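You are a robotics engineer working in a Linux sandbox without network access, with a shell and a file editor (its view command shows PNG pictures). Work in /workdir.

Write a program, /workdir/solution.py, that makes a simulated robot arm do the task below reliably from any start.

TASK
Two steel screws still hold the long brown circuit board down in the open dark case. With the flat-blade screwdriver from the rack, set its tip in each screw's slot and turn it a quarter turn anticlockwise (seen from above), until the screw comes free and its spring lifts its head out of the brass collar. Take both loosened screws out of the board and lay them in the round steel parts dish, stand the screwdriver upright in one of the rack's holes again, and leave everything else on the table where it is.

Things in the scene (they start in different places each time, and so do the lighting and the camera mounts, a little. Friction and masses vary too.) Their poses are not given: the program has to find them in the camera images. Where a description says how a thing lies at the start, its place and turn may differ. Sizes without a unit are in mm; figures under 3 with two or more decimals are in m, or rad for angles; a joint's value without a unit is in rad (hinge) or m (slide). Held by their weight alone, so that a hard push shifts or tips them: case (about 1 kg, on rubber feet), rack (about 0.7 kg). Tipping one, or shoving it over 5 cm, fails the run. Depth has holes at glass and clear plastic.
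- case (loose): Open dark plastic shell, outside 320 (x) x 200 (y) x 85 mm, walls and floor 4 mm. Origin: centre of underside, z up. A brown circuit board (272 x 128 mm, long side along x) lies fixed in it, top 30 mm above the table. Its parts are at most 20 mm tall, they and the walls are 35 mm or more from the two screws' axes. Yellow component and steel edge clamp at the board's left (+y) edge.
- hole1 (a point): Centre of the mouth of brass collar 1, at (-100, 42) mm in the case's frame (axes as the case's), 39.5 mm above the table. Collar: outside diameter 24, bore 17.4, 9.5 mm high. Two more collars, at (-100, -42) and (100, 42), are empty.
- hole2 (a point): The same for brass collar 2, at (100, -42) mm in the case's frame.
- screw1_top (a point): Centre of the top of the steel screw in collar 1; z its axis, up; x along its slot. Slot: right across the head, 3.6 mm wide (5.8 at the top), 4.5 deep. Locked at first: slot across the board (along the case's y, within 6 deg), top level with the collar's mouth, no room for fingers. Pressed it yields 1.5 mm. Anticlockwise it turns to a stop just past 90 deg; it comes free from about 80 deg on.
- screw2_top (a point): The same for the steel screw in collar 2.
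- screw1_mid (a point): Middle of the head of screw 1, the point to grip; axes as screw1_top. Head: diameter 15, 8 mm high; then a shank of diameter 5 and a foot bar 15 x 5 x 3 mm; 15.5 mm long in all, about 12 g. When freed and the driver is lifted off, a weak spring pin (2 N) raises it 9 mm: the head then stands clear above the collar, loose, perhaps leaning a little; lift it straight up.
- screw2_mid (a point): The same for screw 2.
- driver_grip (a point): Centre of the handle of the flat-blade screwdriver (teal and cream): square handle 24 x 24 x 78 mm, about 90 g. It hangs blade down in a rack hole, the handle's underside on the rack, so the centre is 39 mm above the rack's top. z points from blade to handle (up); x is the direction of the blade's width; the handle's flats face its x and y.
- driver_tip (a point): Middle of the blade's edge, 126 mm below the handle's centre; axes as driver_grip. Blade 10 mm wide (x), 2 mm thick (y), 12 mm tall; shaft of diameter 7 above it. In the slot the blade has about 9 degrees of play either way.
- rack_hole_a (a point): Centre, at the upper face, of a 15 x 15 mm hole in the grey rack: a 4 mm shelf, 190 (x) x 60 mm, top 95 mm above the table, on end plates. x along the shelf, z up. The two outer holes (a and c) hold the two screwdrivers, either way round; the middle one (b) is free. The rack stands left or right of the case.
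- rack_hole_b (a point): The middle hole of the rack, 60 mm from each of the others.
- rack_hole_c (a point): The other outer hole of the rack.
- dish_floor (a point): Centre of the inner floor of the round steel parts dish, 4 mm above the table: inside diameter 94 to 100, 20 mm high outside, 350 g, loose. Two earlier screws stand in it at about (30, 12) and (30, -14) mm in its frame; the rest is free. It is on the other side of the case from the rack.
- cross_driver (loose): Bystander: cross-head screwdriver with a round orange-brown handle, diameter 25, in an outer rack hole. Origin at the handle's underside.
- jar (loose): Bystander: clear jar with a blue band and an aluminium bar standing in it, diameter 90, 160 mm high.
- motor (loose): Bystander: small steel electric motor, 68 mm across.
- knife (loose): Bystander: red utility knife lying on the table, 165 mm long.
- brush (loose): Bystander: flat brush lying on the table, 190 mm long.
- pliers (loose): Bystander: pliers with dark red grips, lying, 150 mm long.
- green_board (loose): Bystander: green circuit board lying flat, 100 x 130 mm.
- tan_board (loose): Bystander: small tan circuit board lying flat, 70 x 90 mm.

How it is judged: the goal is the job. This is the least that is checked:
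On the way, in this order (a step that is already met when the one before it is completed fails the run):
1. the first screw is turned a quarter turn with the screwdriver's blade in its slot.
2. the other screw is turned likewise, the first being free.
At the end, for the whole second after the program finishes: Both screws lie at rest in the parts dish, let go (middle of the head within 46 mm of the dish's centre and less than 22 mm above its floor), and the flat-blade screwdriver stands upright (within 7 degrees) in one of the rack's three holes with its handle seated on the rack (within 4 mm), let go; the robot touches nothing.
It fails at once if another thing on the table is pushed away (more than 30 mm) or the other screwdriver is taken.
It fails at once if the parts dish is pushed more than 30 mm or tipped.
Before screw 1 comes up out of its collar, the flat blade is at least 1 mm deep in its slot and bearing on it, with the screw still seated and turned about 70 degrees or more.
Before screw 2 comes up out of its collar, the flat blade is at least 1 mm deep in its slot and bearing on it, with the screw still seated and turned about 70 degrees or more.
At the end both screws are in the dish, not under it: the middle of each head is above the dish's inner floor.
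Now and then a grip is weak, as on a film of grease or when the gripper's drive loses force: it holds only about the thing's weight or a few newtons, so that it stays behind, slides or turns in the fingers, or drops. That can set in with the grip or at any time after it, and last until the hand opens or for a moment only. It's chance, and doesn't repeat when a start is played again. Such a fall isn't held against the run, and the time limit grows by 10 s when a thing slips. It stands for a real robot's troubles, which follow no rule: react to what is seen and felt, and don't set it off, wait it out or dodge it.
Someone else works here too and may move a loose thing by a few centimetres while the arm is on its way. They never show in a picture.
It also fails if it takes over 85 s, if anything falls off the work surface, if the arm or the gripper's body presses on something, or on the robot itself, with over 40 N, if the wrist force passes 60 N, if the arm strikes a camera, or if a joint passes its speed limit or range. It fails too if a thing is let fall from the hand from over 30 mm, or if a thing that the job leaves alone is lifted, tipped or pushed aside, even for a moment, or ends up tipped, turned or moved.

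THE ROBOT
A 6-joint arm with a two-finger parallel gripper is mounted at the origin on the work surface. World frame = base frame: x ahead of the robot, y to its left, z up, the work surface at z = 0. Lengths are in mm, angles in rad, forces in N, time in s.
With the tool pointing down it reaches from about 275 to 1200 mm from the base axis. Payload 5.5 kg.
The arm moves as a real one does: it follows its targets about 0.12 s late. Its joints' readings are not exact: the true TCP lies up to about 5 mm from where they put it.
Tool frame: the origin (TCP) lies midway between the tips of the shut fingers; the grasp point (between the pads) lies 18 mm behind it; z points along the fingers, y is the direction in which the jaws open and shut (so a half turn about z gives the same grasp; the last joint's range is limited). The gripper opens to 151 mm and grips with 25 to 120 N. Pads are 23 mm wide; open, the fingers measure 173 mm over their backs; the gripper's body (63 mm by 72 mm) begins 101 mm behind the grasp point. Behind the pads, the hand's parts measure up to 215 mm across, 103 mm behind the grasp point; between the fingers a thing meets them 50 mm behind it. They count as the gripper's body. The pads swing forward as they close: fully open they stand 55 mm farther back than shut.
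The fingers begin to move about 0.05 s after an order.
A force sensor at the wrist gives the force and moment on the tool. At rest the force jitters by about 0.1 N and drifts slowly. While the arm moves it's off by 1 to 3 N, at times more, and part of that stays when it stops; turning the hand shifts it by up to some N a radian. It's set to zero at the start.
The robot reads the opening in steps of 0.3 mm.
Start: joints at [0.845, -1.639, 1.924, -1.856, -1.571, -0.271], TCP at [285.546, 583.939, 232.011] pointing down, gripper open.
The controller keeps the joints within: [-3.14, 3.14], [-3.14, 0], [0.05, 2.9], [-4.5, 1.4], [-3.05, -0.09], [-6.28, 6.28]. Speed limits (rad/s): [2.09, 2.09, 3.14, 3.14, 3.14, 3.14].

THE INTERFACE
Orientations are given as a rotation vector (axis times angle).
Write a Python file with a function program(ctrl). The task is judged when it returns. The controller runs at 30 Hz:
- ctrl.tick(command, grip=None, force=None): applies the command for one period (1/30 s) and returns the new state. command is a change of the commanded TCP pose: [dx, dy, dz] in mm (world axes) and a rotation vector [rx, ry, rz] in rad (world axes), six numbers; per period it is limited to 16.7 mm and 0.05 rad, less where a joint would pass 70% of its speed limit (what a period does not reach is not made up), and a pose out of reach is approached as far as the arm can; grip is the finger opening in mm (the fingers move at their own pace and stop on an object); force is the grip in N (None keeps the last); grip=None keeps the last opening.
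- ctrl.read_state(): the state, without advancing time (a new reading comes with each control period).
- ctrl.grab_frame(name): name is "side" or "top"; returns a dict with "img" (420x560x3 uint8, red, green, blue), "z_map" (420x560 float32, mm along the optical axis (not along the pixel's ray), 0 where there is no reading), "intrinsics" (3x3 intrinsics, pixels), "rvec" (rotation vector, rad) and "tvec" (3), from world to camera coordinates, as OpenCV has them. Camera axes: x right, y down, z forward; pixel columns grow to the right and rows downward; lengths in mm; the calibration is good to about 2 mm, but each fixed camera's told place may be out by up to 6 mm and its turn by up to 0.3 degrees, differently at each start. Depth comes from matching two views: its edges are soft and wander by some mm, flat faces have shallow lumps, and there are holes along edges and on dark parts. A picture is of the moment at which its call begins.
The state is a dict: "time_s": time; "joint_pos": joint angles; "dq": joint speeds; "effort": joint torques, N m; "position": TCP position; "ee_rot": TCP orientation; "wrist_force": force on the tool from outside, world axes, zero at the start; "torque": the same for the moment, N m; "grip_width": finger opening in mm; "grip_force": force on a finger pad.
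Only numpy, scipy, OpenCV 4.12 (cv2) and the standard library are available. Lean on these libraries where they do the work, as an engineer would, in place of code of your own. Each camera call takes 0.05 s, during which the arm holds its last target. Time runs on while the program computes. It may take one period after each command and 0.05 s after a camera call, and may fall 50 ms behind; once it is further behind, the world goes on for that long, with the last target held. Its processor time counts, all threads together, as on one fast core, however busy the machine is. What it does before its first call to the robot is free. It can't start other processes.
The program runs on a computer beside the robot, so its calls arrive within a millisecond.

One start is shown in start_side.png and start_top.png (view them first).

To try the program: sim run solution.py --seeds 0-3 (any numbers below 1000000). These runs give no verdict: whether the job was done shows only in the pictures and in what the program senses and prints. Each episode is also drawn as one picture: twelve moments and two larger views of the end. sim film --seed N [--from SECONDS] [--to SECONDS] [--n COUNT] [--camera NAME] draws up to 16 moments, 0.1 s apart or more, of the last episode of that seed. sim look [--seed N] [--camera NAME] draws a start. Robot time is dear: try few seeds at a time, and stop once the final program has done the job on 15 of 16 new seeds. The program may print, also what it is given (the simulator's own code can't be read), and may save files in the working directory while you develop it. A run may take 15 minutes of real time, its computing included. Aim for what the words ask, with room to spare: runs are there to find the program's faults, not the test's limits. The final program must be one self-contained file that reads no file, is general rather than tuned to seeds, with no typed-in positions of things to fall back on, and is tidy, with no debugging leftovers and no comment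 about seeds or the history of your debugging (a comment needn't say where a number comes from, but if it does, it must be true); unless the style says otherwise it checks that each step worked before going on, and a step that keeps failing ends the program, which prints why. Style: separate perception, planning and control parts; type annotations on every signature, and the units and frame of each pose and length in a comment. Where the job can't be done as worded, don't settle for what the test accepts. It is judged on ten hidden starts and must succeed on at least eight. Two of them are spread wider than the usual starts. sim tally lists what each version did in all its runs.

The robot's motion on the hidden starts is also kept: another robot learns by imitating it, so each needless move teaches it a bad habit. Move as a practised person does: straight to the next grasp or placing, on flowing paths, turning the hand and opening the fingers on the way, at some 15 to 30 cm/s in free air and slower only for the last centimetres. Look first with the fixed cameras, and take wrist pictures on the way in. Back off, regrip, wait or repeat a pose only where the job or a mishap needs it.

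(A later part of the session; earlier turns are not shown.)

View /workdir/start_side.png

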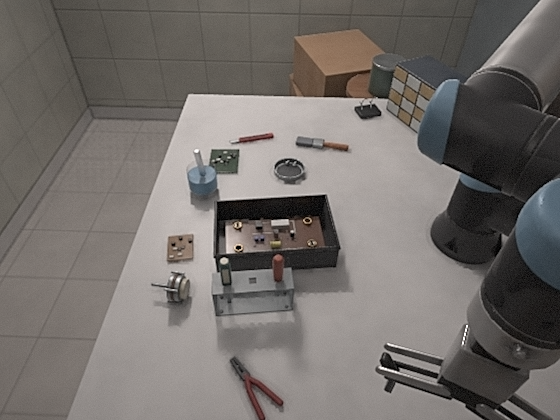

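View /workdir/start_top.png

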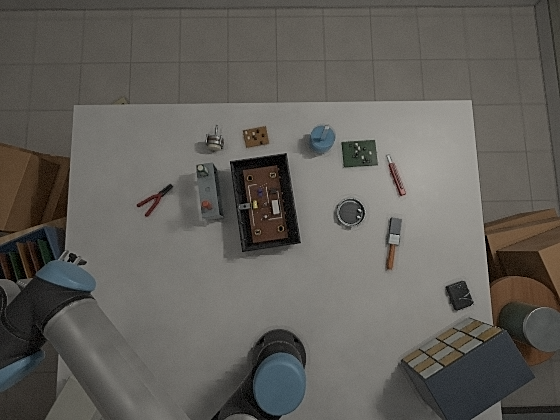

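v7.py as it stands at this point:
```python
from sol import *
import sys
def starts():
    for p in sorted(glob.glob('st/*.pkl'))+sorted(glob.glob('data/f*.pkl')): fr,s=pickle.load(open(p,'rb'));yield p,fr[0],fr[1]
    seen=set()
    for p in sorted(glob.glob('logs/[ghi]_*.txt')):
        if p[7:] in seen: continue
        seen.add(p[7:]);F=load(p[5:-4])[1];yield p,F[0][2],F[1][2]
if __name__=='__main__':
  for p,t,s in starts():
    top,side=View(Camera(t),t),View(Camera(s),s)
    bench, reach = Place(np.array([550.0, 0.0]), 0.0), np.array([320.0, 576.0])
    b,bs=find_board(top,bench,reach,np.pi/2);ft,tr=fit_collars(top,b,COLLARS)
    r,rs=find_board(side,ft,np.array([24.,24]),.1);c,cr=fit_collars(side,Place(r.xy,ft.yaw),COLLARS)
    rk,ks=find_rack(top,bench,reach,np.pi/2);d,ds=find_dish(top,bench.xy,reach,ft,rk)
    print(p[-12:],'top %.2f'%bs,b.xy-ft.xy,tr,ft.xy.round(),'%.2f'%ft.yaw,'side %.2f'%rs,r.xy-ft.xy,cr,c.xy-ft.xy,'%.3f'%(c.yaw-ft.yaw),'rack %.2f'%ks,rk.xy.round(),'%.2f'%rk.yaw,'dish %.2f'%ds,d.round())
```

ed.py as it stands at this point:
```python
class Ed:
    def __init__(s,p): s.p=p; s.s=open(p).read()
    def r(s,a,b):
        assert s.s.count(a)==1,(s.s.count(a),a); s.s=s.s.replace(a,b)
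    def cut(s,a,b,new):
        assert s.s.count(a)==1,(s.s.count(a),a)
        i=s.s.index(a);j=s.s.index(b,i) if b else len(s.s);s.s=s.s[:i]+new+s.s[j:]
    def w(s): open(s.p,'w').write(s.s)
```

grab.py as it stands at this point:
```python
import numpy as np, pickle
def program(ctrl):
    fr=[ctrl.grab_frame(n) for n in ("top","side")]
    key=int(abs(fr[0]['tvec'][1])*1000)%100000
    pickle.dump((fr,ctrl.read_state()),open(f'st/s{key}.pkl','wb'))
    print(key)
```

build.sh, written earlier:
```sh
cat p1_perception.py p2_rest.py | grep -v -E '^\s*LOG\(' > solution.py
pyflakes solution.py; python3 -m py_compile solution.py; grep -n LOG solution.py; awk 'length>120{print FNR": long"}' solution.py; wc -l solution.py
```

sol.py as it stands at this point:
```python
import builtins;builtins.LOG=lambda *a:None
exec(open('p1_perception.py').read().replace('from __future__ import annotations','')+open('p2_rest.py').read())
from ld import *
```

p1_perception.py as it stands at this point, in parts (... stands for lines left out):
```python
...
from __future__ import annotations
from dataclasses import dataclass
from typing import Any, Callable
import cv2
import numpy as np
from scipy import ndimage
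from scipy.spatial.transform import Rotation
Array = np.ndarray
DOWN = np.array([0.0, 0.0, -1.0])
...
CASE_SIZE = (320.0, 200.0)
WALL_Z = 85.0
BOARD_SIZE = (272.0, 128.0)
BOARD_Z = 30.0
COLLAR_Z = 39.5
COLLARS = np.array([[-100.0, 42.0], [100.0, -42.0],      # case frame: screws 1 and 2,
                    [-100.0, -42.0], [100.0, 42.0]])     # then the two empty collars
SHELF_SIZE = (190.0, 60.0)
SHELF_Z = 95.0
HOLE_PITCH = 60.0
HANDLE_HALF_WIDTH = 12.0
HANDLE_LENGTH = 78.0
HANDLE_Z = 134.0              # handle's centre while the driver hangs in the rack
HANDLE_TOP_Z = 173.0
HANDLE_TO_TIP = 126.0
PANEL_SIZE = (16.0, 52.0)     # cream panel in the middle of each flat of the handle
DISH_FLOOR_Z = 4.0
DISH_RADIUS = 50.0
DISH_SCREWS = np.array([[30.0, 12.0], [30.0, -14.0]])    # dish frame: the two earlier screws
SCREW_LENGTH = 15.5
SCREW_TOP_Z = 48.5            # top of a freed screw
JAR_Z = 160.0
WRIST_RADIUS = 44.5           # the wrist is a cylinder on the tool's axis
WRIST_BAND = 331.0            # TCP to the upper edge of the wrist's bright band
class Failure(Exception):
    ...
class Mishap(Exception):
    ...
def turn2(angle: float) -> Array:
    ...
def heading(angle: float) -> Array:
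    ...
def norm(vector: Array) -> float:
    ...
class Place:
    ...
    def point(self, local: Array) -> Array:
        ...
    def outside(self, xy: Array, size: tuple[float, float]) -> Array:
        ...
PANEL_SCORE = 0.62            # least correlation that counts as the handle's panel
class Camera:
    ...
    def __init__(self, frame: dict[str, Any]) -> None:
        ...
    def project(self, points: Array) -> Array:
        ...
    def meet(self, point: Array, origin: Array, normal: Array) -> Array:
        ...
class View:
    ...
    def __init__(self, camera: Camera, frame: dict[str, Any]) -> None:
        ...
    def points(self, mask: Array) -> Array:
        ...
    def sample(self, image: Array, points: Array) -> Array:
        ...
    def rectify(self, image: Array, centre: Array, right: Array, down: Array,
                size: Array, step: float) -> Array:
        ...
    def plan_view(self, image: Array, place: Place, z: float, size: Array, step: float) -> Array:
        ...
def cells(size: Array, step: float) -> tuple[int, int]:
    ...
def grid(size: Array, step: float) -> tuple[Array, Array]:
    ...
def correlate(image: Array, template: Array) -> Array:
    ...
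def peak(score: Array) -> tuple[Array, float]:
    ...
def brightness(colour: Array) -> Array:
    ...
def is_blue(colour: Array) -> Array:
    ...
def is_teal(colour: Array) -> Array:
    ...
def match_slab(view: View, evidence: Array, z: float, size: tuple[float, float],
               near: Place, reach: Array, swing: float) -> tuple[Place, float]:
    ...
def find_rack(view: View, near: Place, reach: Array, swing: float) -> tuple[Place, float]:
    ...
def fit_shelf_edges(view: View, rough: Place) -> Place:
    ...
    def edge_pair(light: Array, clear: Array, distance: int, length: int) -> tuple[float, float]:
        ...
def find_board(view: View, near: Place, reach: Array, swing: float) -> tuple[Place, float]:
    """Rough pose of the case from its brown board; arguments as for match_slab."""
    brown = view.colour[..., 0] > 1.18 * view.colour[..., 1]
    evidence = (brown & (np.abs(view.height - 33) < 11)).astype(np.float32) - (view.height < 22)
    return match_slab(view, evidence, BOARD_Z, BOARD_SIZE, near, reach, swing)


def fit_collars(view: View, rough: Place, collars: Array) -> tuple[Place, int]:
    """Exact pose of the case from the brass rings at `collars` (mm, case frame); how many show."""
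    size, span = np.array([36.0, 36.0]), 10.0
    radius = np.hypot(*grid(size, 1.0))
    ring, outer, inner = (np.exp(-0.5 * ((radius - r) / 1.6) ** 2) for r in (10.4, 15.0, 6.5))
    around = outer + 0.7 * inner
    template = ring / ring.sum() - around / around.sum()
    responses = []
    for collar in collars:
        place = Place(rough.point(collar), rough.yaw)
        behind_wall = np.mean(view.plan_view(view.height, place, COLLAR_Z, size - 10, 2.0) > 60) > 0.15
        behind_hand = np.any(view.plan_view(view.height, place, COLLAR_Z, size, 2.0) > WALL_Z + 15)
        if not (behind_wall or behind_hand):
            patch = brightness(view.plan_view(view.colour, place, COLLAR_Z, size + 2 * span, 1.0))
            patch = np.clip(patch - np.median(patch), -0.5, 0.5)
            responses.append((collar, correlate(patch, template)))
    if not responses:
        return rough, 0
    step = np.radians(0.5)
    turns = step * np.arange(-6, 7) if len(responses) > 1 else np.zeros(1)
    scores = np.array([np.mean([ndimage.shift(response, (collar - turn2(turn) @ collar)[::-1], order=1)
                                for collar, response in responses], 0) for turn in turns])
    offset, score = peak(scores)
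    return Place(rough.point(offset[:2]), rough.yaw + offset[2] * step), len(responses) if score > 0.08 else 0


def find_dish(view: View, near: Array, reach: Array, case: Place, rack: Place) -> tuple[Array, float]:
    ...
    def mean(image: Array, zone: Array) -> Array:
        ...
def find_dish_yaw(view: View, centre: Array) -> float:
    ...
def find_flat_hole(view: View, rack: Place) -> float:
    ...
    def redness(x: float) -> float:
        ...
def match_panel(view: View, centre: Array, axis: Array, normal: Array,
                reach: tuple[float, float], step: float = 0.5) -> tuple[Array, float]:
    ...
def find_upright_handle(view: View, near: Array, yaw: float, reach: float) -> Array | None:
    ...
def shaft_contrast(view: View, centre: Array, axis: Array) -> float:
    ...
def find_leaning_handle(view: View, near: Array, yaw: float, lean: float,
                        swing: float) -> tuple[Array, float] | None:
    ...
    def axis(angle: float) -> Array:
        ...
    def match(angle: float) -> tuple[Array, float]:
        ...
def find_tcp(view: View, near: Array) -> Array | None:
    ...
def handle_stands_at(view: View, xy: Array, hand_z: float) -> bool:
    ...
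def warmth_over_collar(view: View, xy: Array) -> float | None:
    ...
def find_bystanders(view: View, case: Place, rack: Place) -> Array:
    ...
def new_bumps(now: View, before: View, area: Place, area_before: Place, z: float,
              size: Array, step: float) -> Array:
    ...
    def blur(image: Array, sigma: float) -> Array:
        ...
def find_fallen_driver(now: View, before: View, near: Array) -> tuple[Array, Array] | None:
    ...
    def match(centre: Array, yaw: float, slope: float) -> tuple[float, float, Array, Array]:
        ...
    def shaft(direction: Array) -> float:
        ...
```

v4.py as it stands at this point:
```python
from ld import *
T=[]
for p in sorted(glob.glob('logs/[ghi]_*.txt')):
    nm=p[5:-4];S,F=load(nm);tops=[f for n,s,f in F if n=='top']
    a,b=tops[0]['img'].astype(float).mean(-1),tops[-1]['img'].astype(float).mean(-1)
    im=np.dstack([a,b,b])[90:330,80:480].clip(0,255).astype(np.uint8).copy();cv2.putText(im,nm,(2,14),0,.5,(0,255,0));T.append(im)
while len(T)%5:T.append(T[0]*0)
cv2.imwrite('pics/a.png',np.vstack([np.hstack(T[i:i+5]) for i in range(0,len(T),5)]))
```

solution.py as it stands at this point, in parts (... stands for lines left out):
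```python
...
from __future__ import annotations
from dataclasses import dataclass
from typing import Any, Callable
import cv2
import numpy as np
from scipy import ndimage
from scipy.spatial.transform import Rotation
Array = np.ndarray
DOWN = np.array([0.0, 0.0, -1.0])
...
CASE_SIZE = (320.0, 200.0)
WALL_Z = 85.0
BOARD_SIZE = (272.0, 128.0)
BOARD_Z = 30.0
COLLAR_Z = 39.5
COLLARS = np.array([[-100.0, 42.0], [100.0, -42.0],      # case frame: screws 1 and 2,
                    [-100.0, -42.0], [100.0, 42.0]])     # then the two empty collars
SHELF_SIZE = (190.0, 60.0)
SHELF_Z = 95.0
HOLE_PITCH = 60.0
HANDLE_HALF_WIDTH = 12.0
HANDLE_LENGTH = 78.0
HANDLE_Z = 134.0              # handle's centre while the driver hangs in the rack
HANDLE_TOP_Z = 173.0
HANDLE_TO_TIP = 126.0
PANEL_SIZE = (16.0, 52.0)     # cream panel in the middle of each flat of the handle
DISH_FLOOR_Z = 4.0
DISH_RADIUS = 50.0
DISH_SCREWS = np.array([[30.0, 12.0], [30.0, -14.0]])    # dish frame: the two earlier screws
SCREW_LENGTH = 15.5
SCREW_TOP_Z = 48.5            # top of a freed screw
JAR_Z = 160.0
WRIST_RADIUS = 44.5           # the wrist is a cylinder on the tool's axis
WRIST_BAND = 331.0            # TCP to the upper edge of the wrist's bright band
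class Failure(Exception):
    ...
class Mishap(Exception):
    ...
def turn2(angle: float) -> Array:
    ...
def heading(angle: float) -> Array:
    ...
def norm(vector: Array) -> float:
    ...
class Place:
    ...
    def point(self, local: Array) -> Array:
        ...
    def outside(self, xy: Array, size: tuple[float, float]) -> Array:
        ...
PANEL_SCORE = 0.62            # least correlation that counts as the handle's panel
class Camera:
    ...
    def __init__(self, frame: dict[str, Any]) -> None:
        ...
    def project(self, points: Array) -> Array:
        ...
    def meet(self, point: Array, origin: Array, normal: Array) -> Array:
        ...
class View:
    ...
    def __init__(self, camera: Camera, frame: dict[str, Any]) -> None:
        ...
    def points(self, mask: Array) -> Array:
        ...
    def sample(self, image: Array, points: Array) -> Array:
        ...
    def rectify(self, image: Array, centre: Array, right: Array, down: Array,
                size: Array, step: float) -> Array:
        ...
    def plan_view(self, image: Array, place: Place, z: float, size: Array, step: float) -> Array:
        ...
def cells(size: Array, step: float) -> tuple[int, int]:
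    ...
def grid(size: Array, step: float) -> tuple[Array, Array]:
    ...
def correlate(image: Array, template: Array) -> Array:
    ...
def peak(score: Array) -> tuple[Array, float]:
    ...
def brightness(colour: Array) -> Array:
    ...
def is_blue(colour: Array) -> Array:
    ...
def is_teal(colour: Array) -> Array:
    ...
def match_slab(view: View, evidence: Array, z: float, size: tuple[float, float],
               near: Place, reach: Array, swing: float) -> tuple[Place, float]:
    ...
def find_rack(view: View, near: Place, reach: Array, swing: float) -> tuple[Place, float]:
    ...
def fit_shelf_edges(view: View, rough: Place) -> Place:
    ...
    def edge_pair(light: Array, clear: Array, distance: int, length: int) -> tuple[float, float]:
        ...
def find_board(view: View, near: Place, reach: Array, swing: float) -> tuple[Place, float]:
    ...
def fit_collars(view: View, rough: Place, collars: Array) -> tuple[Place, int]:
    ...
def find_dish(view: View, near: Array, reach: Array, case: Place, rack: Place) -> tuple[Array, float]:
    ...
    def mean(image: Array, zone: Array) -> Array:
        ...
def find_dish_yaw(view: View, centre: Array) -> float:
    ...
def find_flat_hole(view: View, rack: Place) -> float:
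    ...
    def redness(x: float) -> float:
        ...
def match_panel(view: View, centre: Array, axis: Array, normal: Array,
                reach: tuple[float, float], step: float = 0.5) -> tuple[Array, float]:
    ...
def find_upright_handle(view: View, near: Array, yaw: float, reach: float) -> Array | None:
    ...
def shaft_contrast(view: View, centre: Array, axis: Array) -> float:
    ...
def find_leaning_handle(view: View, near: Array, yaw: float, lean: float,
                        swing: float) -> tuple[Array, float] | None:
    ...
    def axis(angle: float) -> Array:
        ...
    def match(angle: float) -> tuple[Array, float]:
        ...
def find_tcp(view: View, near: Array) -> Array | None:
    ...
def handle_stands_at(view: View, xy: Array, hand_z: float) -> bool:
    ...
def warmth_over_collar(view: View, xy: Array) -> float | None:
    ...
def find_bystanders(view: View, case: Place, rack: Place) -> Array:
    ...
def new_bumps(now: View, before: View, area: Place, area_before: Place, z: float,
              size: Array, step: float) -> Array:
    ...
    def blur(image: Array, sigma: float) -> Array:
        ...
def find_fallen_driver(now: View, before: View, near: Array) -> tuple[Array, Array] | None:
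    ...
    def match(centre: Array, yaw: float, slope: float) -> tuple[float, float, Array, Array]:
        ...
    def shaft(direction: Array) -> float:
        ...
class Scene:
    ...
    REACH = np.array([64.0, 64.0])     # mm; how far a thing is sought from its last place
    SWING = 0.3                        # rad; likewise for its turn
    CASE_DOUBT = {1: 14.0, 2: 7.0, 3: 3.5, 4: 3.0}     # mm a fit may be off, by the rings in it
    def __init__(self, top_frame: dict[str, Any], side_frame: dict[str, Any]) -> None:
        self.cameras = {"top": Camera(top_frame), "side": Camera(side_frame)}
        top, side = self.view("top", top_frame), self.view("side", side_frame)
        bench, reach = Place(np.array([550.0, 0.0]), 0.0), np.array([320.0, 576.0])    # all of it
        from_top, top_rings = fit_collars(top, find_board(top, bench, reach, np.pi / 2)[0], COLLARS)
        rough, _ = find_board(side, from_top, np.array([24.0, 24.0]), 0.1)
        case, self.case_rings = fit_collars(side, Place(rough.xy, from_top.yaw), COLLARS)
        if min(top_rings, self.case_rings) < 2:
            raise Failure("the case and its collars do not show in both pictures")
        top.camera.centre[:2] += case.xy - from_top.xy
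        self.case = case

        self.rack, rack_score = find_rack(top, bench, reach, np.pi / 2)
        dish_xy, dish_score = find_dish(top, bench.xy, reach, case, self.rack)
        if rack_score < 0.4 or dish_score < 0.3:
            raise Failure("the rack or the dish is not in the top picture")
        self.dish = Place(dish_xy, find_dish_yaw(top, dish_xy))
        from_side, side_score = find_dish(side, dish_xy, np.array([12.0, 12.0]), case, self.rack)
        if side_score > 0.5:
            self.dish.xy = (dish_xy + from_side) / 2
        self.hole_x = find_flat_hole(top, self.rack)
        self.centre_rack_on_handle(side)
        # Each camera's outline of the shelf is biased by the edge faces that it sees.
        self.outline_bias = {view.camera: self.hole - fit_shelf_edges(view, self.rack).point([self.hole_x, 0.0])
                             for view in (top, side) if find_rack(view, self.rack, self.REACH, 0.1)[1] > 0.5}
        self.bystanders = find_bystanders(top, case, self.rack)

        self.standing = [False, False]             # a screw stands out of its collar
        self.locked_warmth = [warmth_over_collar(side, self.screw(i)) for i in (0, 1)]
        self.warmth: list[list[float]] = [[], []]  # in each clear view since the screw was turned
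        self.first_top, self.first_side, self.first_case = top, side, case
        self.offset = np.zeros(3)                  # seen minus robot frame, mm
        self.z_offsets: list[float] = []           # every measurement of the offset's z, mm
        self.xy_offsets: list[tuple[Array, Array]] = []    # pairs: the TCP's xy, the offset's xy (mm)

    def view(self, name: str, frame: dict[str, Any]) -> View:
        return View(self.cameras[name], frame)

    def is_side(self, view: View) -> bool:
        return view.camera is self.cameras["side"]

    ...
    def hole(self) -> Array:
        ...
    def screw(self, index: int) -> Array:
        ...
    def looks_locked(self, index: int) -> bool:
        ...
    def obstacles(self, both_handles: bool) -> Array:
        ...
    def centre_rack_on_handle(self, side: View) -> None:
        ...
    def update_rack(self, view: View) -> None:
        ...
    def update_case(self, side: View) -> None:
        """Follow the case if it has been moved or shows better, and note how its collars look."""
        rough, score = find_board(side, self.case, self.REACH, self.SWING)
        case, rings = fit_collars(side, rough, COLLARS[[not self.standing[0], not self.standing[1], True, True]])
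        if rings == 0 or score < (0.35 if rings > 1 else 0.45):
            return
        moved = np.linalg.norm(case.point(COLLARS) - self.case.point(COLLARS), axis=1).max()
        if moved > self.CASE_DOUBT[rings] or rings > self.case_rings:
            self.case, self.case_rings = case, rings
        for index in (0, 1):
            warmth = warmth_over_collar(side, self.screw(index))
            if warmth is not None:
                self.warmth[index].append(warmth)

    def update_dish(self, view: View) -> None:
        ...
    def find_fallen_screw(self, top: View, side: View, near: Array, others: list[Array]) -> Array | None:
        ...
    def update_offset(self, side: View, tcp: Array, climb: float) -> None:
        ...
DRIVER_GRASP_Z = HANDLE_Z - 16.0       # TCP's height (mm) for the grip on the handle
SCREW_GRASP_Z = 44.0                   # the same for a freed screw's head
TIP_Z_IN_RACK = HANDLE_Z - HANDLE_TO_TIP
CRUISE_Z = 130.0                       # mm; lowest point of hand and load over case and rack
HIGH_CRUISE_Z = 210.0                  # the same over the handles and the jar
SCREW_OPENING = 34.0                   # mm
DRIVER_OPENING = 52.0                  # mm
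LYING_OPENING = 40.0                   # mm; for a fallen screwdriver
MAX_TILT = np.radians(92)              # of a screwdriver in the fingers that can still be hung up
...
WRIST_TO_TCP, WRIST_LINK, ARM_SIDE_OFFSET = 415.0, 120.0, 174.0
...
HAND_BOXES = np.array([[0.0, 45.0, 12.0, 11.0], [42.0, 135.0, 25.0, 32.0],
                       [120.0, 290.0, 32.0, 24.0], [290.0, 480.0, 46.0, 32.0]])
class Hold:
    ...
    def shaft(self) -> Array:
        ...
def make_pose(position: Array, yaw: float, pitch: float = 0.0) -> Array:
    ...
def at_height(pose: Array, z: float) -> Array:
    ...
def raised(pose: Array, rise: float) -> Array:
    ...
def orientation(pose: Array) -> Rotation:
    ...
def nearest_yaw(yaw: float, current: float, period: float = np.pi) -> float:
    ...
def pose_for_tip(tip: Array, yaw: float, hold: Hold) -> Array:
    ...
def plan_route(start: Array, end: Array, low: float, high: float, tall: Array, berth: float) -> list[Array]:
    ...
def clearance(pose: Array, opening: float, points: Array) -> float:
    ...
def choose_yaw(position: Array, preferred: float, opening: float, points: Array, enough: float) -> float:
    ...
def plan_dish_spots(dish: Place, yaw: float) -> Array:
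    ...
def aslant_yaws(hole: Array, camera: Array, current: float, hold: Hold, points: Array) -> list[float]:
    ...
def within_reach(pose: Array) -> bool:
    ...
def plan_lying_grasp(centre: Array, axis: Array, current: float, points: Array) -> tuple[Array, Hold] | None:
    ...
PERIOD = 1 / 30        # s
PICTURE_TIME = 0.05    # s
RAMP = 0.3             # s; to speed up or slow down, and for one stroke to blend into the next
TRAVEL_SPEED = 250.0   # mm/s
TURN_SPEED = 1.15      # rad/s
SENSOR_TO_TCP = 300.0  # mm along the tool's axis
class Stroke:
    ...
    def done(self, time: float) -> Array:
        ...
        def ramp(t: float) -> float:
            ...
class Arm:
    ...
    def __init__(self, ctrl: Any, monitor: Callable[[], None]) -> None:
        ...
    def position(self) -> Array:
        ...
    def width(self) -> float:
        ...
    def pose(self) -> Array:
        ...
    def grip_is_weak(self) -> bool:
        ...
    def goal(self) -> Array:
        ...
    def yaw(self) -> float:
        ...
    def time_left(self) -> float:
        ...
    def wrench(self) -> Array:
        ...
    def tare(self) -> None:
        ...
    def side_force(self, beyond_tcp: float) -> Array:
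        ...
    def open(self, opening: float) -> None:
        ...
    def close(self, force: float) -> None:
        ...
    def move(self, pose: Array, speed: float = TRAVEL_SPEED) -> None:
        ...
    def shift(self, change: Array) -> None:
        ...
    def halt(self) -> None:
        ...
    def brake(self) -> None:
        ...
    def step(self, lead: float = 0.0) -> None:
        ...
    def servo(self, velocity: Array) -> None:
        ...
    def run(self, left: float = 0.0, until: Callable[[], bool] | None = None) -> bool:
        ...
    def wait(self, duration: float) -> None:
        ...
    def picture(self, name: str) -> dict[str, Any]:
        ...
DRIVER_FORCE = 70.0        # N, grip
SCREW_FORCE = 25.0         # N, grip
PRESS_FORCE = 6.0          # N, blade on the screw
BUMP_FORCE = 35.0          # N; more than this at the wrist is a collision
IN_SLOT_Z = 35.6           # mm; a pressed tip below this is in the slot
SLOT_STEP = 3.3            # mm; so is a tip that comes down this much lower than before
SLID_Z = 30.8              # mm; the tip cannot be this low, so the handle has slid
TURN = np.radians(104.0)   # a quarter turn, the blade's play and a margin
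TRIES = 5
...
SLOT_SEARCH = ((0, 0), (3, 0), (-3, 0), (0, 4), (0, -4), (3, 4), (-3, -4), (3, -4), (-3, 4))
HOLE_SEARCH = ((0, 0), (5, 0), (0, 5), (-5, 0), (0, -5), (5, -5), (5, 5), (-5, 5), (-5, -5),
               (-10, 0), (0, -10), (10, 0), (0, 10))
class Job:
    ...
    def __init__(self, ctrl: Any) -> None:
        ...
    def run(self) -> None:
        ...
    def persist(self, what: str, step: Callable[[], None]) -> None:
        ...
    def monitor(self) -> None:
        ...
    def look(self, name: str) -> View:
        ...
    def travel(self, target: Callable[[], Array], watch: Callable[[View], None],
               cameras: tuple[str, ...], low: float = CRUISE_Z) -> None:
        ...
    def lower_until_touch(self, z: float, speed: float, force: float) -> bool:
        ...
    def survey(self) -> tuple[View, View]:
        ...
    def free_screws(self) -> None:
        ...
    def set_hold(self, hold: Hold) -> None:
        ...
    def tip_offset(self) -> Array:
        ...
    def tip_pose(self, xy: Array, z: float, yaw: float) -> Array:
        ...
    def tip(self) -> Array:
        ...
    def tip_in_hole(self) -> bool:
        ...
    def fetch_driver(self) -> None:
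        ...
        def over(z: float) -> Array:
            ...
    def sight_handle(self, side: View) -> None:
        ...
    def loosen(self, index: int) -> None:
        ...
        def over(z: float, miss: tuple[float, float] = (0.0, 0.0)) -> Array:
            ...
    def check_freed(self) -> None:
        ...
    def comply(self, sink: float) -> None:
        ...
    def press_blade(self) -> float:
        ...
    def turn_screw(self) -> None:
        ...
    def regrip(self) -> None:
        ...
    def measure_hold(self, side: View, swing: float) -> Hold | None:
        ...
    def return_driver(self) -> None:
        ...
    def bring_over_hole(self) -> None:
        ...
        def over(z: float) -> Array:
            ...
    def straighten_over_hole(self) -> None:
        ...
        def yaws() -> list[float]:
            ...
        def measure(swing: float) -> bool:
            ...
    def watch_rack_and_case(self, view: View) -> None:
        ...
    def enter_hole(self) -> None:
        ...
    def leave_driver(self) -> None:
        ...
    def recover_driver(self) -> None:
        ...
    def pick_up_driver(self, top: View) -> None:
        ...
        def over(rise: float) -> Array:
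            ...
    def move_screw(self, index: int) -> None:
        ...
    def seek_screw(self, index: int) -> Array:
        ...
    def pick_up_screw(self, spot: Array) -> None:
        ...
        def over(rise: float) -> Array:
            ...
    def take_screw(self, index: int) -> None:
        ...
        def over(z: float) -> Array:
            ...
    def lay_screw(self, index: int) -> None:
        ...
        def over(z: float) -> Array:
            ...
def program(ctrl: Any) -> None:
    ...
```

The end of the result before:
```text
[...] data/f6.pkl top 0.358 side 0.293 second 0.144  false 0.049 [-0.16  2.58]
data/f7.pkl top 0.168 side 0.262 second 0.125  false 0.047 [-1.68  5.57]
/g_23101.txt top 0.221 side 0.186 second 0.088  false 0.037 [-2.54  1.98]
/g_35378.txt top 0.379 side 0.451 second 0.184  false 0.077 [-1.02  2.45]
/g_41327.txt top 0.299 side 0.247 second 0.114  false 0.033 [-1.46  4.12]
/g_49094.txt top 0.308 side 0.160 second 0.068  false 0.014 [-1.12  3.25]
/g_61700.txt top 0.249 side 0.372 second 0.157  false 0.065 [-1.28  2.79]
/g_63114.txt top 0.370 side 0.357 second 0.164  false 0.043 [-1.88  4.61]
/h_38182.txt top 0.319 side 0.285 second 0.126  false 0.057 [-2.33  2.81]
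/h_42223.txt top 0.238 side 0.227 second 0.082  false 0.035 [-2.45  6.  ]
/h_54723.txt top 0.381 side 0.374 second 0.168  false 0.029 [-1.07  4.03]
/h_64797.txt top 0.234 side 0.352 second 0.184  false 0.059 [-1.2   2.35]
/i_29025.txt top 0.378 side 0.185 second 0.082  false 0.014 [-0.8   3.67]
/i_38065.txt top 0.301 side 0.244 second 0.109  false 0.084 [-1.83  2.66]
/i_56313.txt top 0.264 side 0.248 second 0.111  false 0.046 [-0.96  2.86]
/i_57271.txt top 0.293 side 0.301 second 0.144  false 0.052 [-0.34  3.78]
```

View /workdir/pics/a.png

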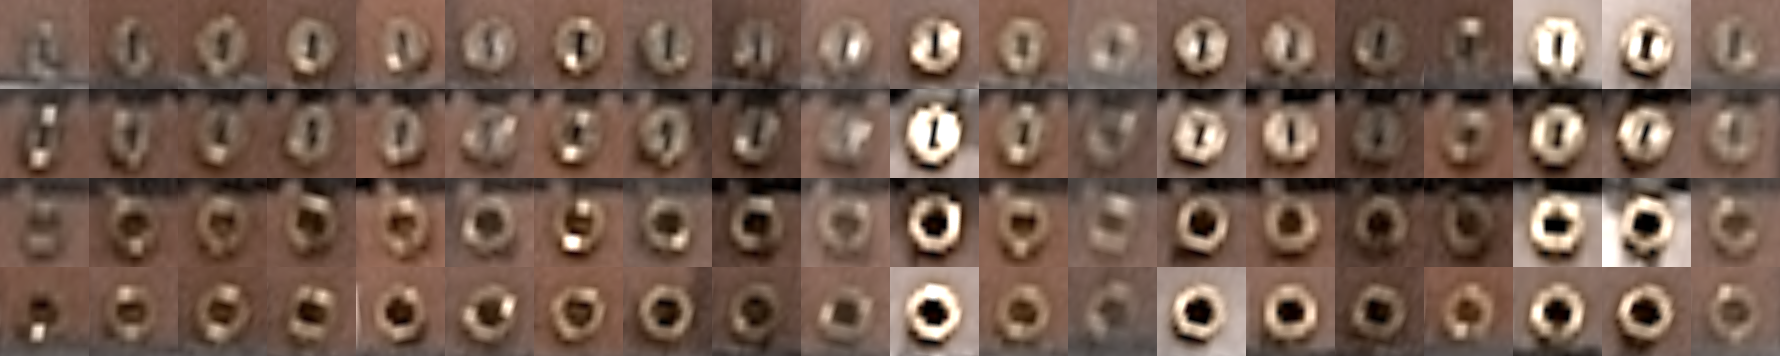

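```bash
cd /workdir && cat > v9.py <<'EOF'
import sol
from v7 import *
SC=[];_p=sol.peak
def pk(s):
    r=_p(s);SC.append((r[1],s));return r
sol.peak=pk
D=[]
for p,t,s in starts():
    top,side=View(Camera(t),t),View(Camera(s),s);row=[];txt=''
    bench, reach = Place(np.array([550.0, 0.0]), 0.0), np.array([320.0, 576.0])
    b,bs=find_board(top,bench,reach,np.pi/2)
    for k in (0,1,2):
      sol.brightness=lambda c:(1+k)*np.log(c[...,1]+10)-k*np.log(c[...,0]+10)
      ft,tr=fit_collars(top,b,COLLARS);ts=SC[-1][0]
      r,rs=find_board(side,ft,np.array([24.,24]),.1);c,cr=fit_collars(side,Place(r.xy,ft.yaw),COLLARS);ss,m=SC[-1]
      m=m.max(0);i=np.unravel_index(m.argmax(),m.shape);yy,xx=np.indices(m.shape);second=m[np.hypot(yy-i[0],xx-i[1])>5].max()
      _,r2=fit_collars(side,Place(r.xy+[25,-22],ft.yaw),COLLARS);fs=SC[-1][0]
      if k==0:c0=c
      txt+=' | %.2f %.3f %.2f f%.3f %s'%(ts,ss,second/ss,fs,c.xy-c0.xy);row.append(c.xy-c0.xy)
    print(p[-10:],txt);D.append(row)
print(np.mean(D,0),np.std(D,0))
EOF
python3 v9.py
```

```text
s60359.pkl  | 0.23 0.069 0.67 f0.023 [0. 0.] | 0.28 0.080 0.64 f0.022 [ 0.07 -0.11] | 0.32 0.091 0.62 f0.021 [ 0.12 -0.22]
ata/f0.pkl  | 0.35 0.187 0.45 f0.034 [0. 0.] | 0.39 0.217 0.44 f0.037 [-0.03 -0.03] | 0.42 0.239 0.43 f0.044 [-0.04 -0.08]
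ata/f1.pkl  | 0.41 0.248 0.45 f0.034 [0. 0.] | 0.45 0.286 0.44 f0.032 [ 0.02 -0.09] | 0.47 0.315 0.44 f0.029 [ 0.04 -0.18]
ata/f2.pkl  | 0.31 0.246 0.42 f0.058 [0. 0.] | 0.34 0.289 0.41 f0.044 [-0.03  0.04] | 0.37 0.319 0.41 f0.044 [-0.04  0.09]
ata/f3.pkl  | 0.26 0.223 0.51 f0.026 [0. 0.] | 0.32 0.261 0.50 f0.028 [ 0.02 -0.  ] | 0.36 0.291 0.48 f0.033 [ 0.06 -0.01]
ata/f4.pkl  | 0.26 0.256 0.40 f0.045 [0. 0.] | 0.30 0.295 0.40 f0.037 [-0.    0.02] | 0.33 0.329 0.40 f0.033 [-0.01  0.05]
ata/f5.pkl  | 0.29 0.265 0.45 f0.042 [0. 0.] | 0.33 0.307 0.46 f0.038 [-0.   -0.06] | 0.37 0.343 0.45 f0.034 [-0.01 -0.12]
ata/f6.pkl  | 0.36 0.293 0.49 f0.049 [0. 0.] | 0.40 0.334 0.49 f0.038 [ 0.02 -0.  ] | 0.43 0.366 0.48 f0.037 [ 0.06 -0.02]
ata/f7.pkl  | 0.17 0.262 0.48 f0.047 [0. 0.] | 0.21 0.298 0.46 f0.049 [ 0.   -0.04] | 0.24 0.328 0.44 f0.050 [ 0.02 -0.07]
_23101.txt  | 0.22 0.186 0.47 f0.037 [0. 0.] | 0.27 0.221 0.45 f0.027 [0.1  0.02] | 0.32 0.253 0.43 f0.022 [0.14 0.06]
_35378.txt  | 0.38 0.451 0.41 f0.077 [0. 0.] | 0.43 0.479 0.41 f0.077 [ 0.01 -0.05] | 0.45 0.501 0.41 f0.071 [ 0.02 -0.09]
_41327.txt  | 0.30 0.247 0.46 f0.033 [0. 0.] | 0.34 0.287 0.46 f0.022 [-0.02 -0.03] | 0.37 0.316 0.45 f0.018 [-0.01 -0.08]
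_49094.txt  | 0.31 0.160 0.42 f0.014 [0. 0.] | 0.35 0.177 0.43 f0.016 [0.01 0.06] | 0.38 0.194 0.44 f0.020 [0.   0.12]
_61700.txt  | 0.25 0.372 0.42 f0.065 [0. 0.] | 0.29 0.396 0.47 f0.065 [ 0.   -0.02] | 0.32 0.415 0.47 f0.066 [-0.01 -0.04]
_63114.txt  | 0.37 0.357 0.46 f0.043 [0. 0.] | 0.41 0.397 0.45 f0.044 [-0.01 -0.01] | 0.44 0.422 0.44 f0.046 [-0.02 -0.02]
_38182.txt  | 0.32 0.285 0.44 f0.057 [0. 0.] | 0.37 0.330 0.45 f0.049 [-0.   -0.02] | 0.40 0.367 0.45 f0.035 [-0.02 -0.04]
_42223.txt  | 0.24 0.227 0.36 f0.035 [0. 0.] | 0.28 0.262 0.37 f0.036 [-0.01 -0.09] | 0.31 0.289 0.37 f0.040 [-0.03 -0.18]
_54723.txt  | 0.38 0.374 0.45 f0.029 [0. 0.] | 0.42 0.390 0.45 f0.030 [-0.   -0.02] | 0.45 0.403 0.45 f0.033 [-0.01 -0.04]
_64797.txt  | 0.23 0.352 0.52 f0.059 [0. 0.] | 0.27 0.368 0.53 f0.051 [ 0.01 -0.03] | 0.30 0.380 0.54 f0.050 [ 0.01 -0.06]
_29025.txt  | 0.38 0.185 0.44 f0.014 [0. 0.] | 0.41 0.213 0.44 f0.010 [-0.02 -0.01] | 0.43 0.238 0.45 f0.011 [-0.03 -0.  ]
_38065.txt  | 0.30 0.244 0.44 f0.084 [0. 0.] | 0.33 0.286 0.43 f0.089 [-0.02 -0.06] | 0.36 0.321 0.42 f0.085 [-0.04 -0.1 ]
_56313.txt  | 0.26 0.248 0.45 f0.046 [0. 0.] | 0.32 0.287 0.43 f0.044 [ 0.01 -0.07] | 0.36 0.311 0.43 f0.040 [ 0.02 -0.15]
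_57271.txt  | 0.29 0.301 0.48 f0.052 [0. 0.] | 0.33 0.336 0.46 f0.050 [-0.02 -0.03] | 0.36 0.361 0.45 f0.048 [-0.05 -0.04]
[[ 0.    0.  ]
 [ 0.   -0.03]
 [ 0.01 -0.05]] [[0.   0.  ]
 [0.03 0.04]
 [0.05 0.08]]
```

```bash
cd /workdir && cat > fix11.py <<'EOF'
from ed import Ed
e=Ed('p1_perception.py')
e.r('''def fit_collars(view: View, rough: Place, collars: Array) -> tuple[Place, int]:
    """Exact pose of the case from the brass rings at `collars` (mm, case frame); how many show."""
''','''def fit_collars(view: View, rough: Place, collars: Array, least: float) -> tuple[Place, int]:
    """Exact pose of the case from the brass rings at `collars` (mm, case frame), and how many show.

    It is `rough` and none if the rings' contrast is below `least`.
    """
''')
e.r('''            patch = brightness(view.plan_view(view.colour, place, COLLAR_Z, size + 2 * span, 1.0))
''','''            colour = view.plan_view(view.colour, place, COLLAR_Z, size + 2 * span, 1.0)
            patch = 3 * brightness(colour) - 2 * np.log(colour[..., 0] + 10)   # brighter or less red
''')
e.r('''    return Place(rough.point(offset[:2]), rough.yaw + offset[2] * step), len(responses) if score > 0.08 else 0
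''','''    if score < least:
        return rough, 0
    return Place(rough.point(offset[:2]), rough.yaw + offset[2] * step), len(responses)
''')
e.w()
e=Ed('p2_rest.py')
e.cut('''        from_top, top_rings = fit_collars''','''        top.camera.centre[:2] +=''','''        rough, top_score = find_board(top, bench, reach, np.pi / 2)
        from_top, _ = fit_collars(top, rough, COLLARS, 0.03)
        rough, self.board_score = find_board(side, from_top, np.array([24.0, 24.0]), 0.1)
        case, self.case_rings = fit_collars(side, Place(rough.xy, from_top.yaw), COLLARS, 0.03)
        if top_score < 0.35 or self.board_score < 0.15:
            raise Failure("the board in the case does not show in both pictures")
''')
e.cut('''        dish_xy, dish_score = find_dish(top''','''        self.hole_x = find_flat_hole''','''        if rack_score < 0.4:
            raise Failure("the rack does not show in the top picture")
        self.dish = self.locate_dish(top, side, bench.xy, reach)
''')
e.r('''    def view(self, name: str, frame''','''    def locate_dish(self, top: View, side: View, near: Array, reach: Array) -> Place:
        """The dish within `reach` of `near` (mm, seen frame), from both views if it shows in both."""
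        for view, other in ((top, side), (side, top)):
            xy, score = find_dish(view, near, reach, self.case, self.rack)
            if score > 0.35:
                other_xy, other_score = find_dish(other, xy, np.array([12.0, 12.0]), self.case, self.rack)
                return Place((xy + other_xy) / 2 if other_score > 0.5 else xy, find_dish_yaw(view, xy))
        raise Failure("the dish does not show in either picture")

    def view(self, name: str, frame''')
e.r('''        case, rings = fit_collars(side, rough, COLLARS[[not self.standing[0], not self.standing[1], True, True]])
''','''        uncovered = COLLARS[[not self.standing[0], not self.standing[1], True, True]]
        case, rings = fit_collars(side, rough, uncovered, 0.09)
''')
e.r("score < (0.35 if rings > 1 else 0.45):","score < (0.6 if rings > 1 else 0.75) * self.board_score:")
e.w()
EOF
python3 fix11.py; sh build.sh; sim run grab.py --seeds 200-223 | grep -c ran; cat > v10.py <<'EOF'
import sol,sys
from v7 import *
T=[]
for p,t,s in starts():
    if not p.startswith('st/'): continue
    try: sc=Scene(t,s)
    except Failure as f: print(p,f);continue
    top,side=sc.first_top,sc.first_side
    ds=find_dish(top,sc.dish.xy,sc.REACH,sc.case,sc.rack);ss=find_dish(side,sc.dish.xy,sc.REACH,sc.case,sc.rack)
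    h=find_upright_handle(side,np.r_[sc.hole,HANDLE_Z],sc.rack.yaw+np.pi/2,12.)
    print(p[3:-4],'board %.2f'%sc.board_score,sc.case_rings,fit_collars(side,sc.case,COLLARS,.09)[1],'dish %.2f %.2f'%(ds[1],ss[1]),ss[0]-ds[0],'handle',h is not None,len(sc.outline_bias),sc.locked_warmth)
    def crop(v,c,n,marks):
        im=cv2.resize(v.colour.astype(np.uint8),None,fx=4,fy=4,interpolation=cv2.INTER_CUBIC)
        for m in marks: cv2.circle(im,tuple((v.camera.project(m)*4+1.5).astype(int).tolist()),3,(255,0,255),-1)
        u=v.camera.project(c)*4;return cv2.resize(cv2.getRectSubPix(im,(n,n),(float(u[0]),float(u[1]))),(150,150),interpolation=cv2.INTER_AREA)
    T.append(np.vstack([crop(top,np.r_[sc.dish.xy,10],170,[np.r_[x,18] for x in sc.dish.point(DISH_SCREWS)]+[np.r_[sc.dish.xy,10]]),crop(side,np.r_[sc.hole,130],260,[np.r_[sc.hole,173]]),crop(side,np.r_[sc.screw(0),40],110,[np.r_[sc.screw(0),39.5]])]))
while len(T)%13:T.append(T[0]*0)
cv2.imwrite('pics/a.png',(np.vstack([np.hstack(T[i:i+13]) for i in range(0,len(T),13)])[...,::-1]*1.25).clip(0,255).astype(np.uint8))
EOF
python3 v10.py
```

View /workdir/pics/a.png

```text
1660 solution.py
24
s28915 board 0.54 4 3 dish 0.79 0.90 [ 1.3  -2.66] handle True 2 [0.3357308804988861, 0.2346789836883545]
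s29420 board 0.63 4 4 dish 0.65 0.83 [ 1.93 -1.95] handle True 2 [0.3502461612224579, 0.2760591506958008]
s30250 board 0.61 4 4 dish 0.67 0.80 [ 0.23 -3.21] handle True 2 [0.29185184836387634, 0.2455652356147766]
s33560 board 0.20 4 4 dish 0.51 0.46 [ 5.21 -6.92] handle True 2 [0.28492268919944763, 0.2620280086994171]
s34033 board 0.61 4 4 dish 0.77 0.71 [ 3.49 -6.56] handle True 2 [0.2596862316131592, 0.20437152683734894]
s35529 board 0.61 4 4 dish 0.75 0.77 [ 2.36 -0.13] handle False 2 [0.3521329164505005, 0.2826160192489624]
s35968 board 0.63 4 4 dish 0.82 0.84 [ 0.34 -2.83] handle True 2 [0.34665927290916443, 0.2868480384349823]
s36607 board 0.65 4 4 dish 0.75 0.78 [-0.02 -4.08] handle True 2 [0.24580001831054688, 0.23327407240867615]
s41524 board 0.23 4 3 dish 0.49 0.74 [ 2.45 -8.32] handle True 2 [0.27785399556159973, 0.2636372447013855]
s41726 board 0.56 4 3 dish 0.59 0.90 [-1.21 -5.98] handle True 2 [0.32024261355400085, 0.3123897612094879]
s42249 board 0.53 4 3 dish 0.78 0.72 [ 4.04 -7.14] handle True 2 [0.30851438641548157, 0.1742616593837738]
s42722 board 0.62 4 4 dish 0.77 0.72 [-0.16 -2.54] handle False 2 [0.32578030228614807, 0.2299974262714386]
s43047 board 0.65 4 4 dish 0.63 0.70 [-1.58 -4.65] handle True 2 [0.29079699516296387, 0.21824657917022705]
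s43119 board 0.58 4 4 dish 0.90 0.44 [ 0.64 -3.4 ] handle False 2 [0.3073292076587677, 0.24127881228923798]
s44876 board 0.58 4 4 dish 0.83 0.85 [0.88 1.39] handle True 2 [0.3691864311695099, 0.26350486278533936]
s45713 board 0.62 4 4 dish 0.82 0.80 [ 3.54 -3.1 ] handle True 2 [0.26904746890068054, 0.19818034768104553]
s46040 board 0.65 4 4 dish 0.74 0.79 [ 1.94 -3.72] handle True 2 [0.3399048149585724, 0.242264524102211]
s48218 board 0.63 4 4 dish 0.65 0.91 [ 1.45 -4.75] handle True 2 [0.3532492518424988, 0.2423355132341385]
s49151 board 0.62 4 4 dish 0.78 0.88 [-0.36 -0.85] handle False 2 [0.409090131521225, 0.2438158541917801]
s50264 board 0.65 4 4 dish 0.59 0.77 [4.17 0.83] handle True 2 [0.3559802174568176, 0.27521300315856934]
s51706 board 0.63 4 4 dish 0.74 0.92 [ 0.57 -7.19] handle True 2 [0.3442670702934265, 0.2744419276714325]
s60359 board 0.60 4 4 dish 0.86 0.89 [-0.27 -3.52] handle True 2 [0.2823992967605591, 0.15177983045578003]
s60648 board 0.64 4 4 dish 0.67 0.75 [ 3.01 -0.9 ] handle True 2 [0.3251853287220001, 0.25082680583000183]
s67811 board 0.65 4 4 dish 0.77 0.90 [ 0.17 -0.81] handle True 2 [0.365863561630249, 0.27271825075149536]
s69497 board 0.61 4 4 dish 0.72 0.75 [-1.59 -0.23] handle True 2 [0.32358700037002563, 0.21690714359283447]
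```

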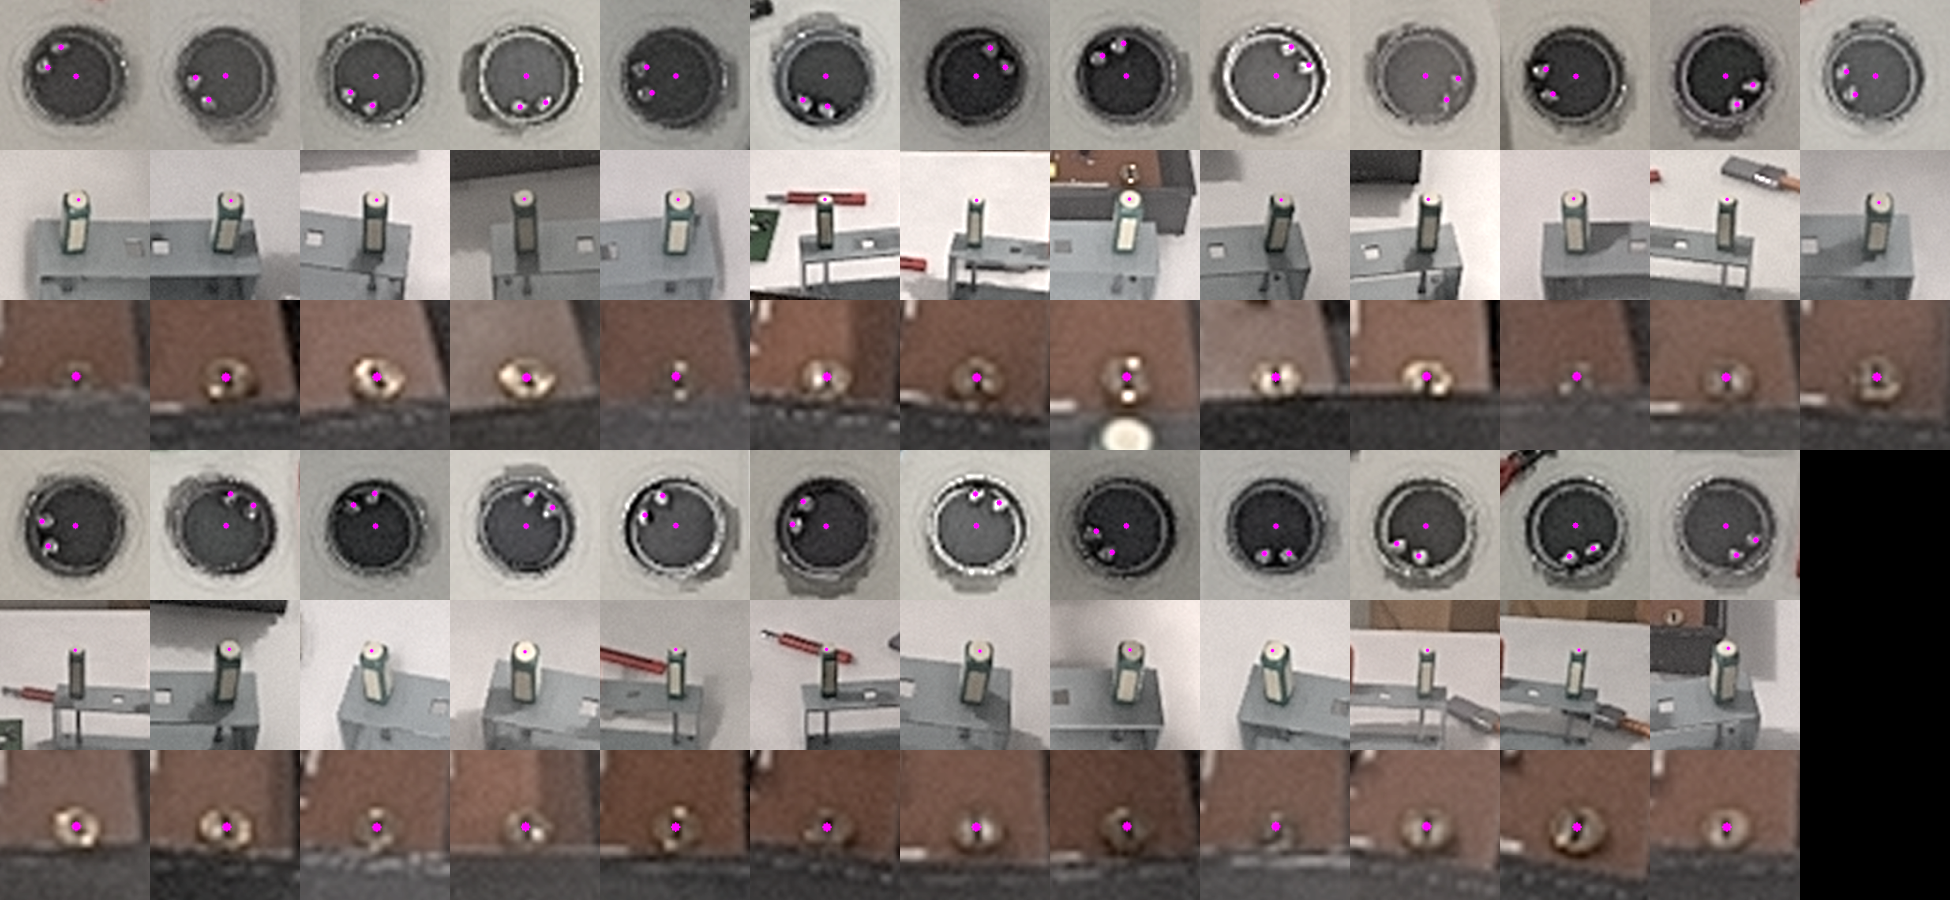

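```bash
cd /workdir && cat > v11.py <<'EOF'
import sol
from v7 import *
def fb(view,near,reach,swing):
    red,green,_=cv2.split(view.colour)
    brown=np.clip((np.log((red+5)/(green+5))-view.camera.tint-0.03)/0.05,0,1)
    return match_slab(view,brown*(np.abs(view.height-33)<11)-(view.height<22),BOARD_Z,BOARD_SIZE,near,reach,swing)
R=[]
for p,t,s in starts():
    sc=Scene(t,s);top,side=sc.first_top,sc.first_side;row=[]
    bench, reach = Place(np.array([550.0, 0.0]), 0.0), np.array([320.0, 576.0])
    for f in (find_board,fb):
        a,sa=f(top,bench,reach,np.pi/2);b,sb=f(side,sc.case,sc.REACH,.3)
        row+=[sa,*(a.xy-sc.case.xy),sb,*(b.xy-sc.case.xy),np.degrees(b.yaw-sc.case.yaw)]
    R.append(row)
R=np.array(R)
for f in(np.min,np.mean,np.max):print(f(R[:,:7],0),f(R[:,7:],0))
EOF
python3 v11.py
```

```text
[ 0.69 -1.28 -2.08  0.2  -0.25 -5.82 -1.56] [ 0.81 -1.15 -1.94  0.44 -0.6  -6.11 -1.63]
[ 0.78  0.26 -0.81  0.57  1.36 -3.56 -0.1 ] [ 0.84  0.25 -0.73  0.67  1.32 -4.03 -0.11]
[ 0.82  1.42  1.19  0.67  3.62 -1.64  0.85] [ 0.87  1.4   0.77  0.74  3.41 -2.25  0.86]
```

```bash
cd /workdir && cat > fix12.py <<'EOF'
from ed import Ed
e=Ed('p1_perception.py')
e.r('''    brown = view.colour[..., 0] > 1.18 * view.colour[..., 1]
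    evidence = (brown & (np.abs(view.height - 33) < 11)).astype(np.float32) - (view.height < 22)
''','''    red, green, _ = cv2.split(view.colour)
    brown = np.clip((np.log((red + 5) / (green + 5)) - view.camera.tint - 0.03) / 0.05, 0, 1)
    evidence = brown * (np.abs(view.height - 33) < 11) - (view.height < 22)
''')
e.w()
EOF
python3 fix12.py; sh build.sh; python3 v10.py | cut -c1-60 | sort -k3 | head -4; sim run solution.py --seeds 106,300-304
```

```text
1661 solution.py
s33560 board 0.43 4 4 dish 0.51 0.46 [ 5.24 -6.91] handle Tr
s41524 board 0.48 4 3 dish 0.49 0.74 [ 2.42 -8.32] handle Tr
s28915 board 0.60 4 3 dish 0.79 0.90 [ 1.3  -2.65] handle Tr
s42249 board 0.61 4 3 dish 0.78 0.72 [ 4.04 -7.13] handle Tr
seed 106: ran (35.84 s, 0.07 s of it while the program computed)
  peaks (forces smoothed over 0.04 s; joint_speed as a share of its limit): {'wrist_N': 8.96, 'joint_speed': 0.42}
  printed:
    Done: both screws are in the dish and the screwdriver stands in the rack
seed 300: ran (40.17 s, 0.07 s of it while the program computed)
  peaks (forces smoothed over 0.04 s; joint_speed as a share of its limit): {'wrist_N': 8.88, 'joint_speed': 0.56}
  printed:
    24.2 s: the grip went weak
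    Done: both screws are in the dish and the screwdriver stands in the rack
seed 301: ran (39.03 s, 0.12 s of it while the program computed)
  peaks (forces smoothed over 0.04 s; joint_speed as a share of its limit): {'wrist_N': 9.79, 'joint_speed': 0.52}
  printed:
    Done: both screws are in the dish and the screwdriver stands in the rack
seed 302: ran (38.59 s, 0.09 s of it while the program computed)
  peaks (forces smoothed over 0.04 s; joint_speed as a share of its limit): {'wrist_N': 10.57, 'joint_speed': 0.54}
  printed:
    Done: both screws are in the dish and the screwdriver stands in the rack
seed 303: ran (85.02 s, 0.05 s of it while the program computed)
  peaks (forces smoothed over 0.04 s; joint_speed as a share of its limit): {'wrist_N': 15.95, 'joint_speed': 0.42}
  printed:
    10.3 s: screw 1 did not come up
    38.8 s: the grip gave way, taking hold again
    41.8 s: the screwdriver has slid in the fingers
    56.4 s: the grip went weak
    74.6 s: the blade did not find the rack's hole
    83.7 s: the grip went weak
    Stopped: could not free the screws and put the screwdriver back in 5 tries
seed 304: ran (39.63 s, 0.09 s of it while the program computed)
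  peaks (forces smoothed over 0.04 s; joint_speed as a share of its limit): {'wrist_N': 10.2, 'joint_speed': 0.52}
  printed:
    Done: both screws are in the dish and the screwdriver stands in the rack
seed 106 drawn, picture: /workdir/pics/film_106_106.png
seed 300 drawn, picture: /workdir/pics/film_106_300.png
seed 301 drawn, picture: /workdir/pics/film_106_301.png
seed 302 drawn, picture: /workdir/pics/film_106_302.png
seed 303 drawn, picture: /workdir/pics/film_106_303.png
seed 304 drawn, picture: /workdir/pics/film_106_304.png
6 run
```

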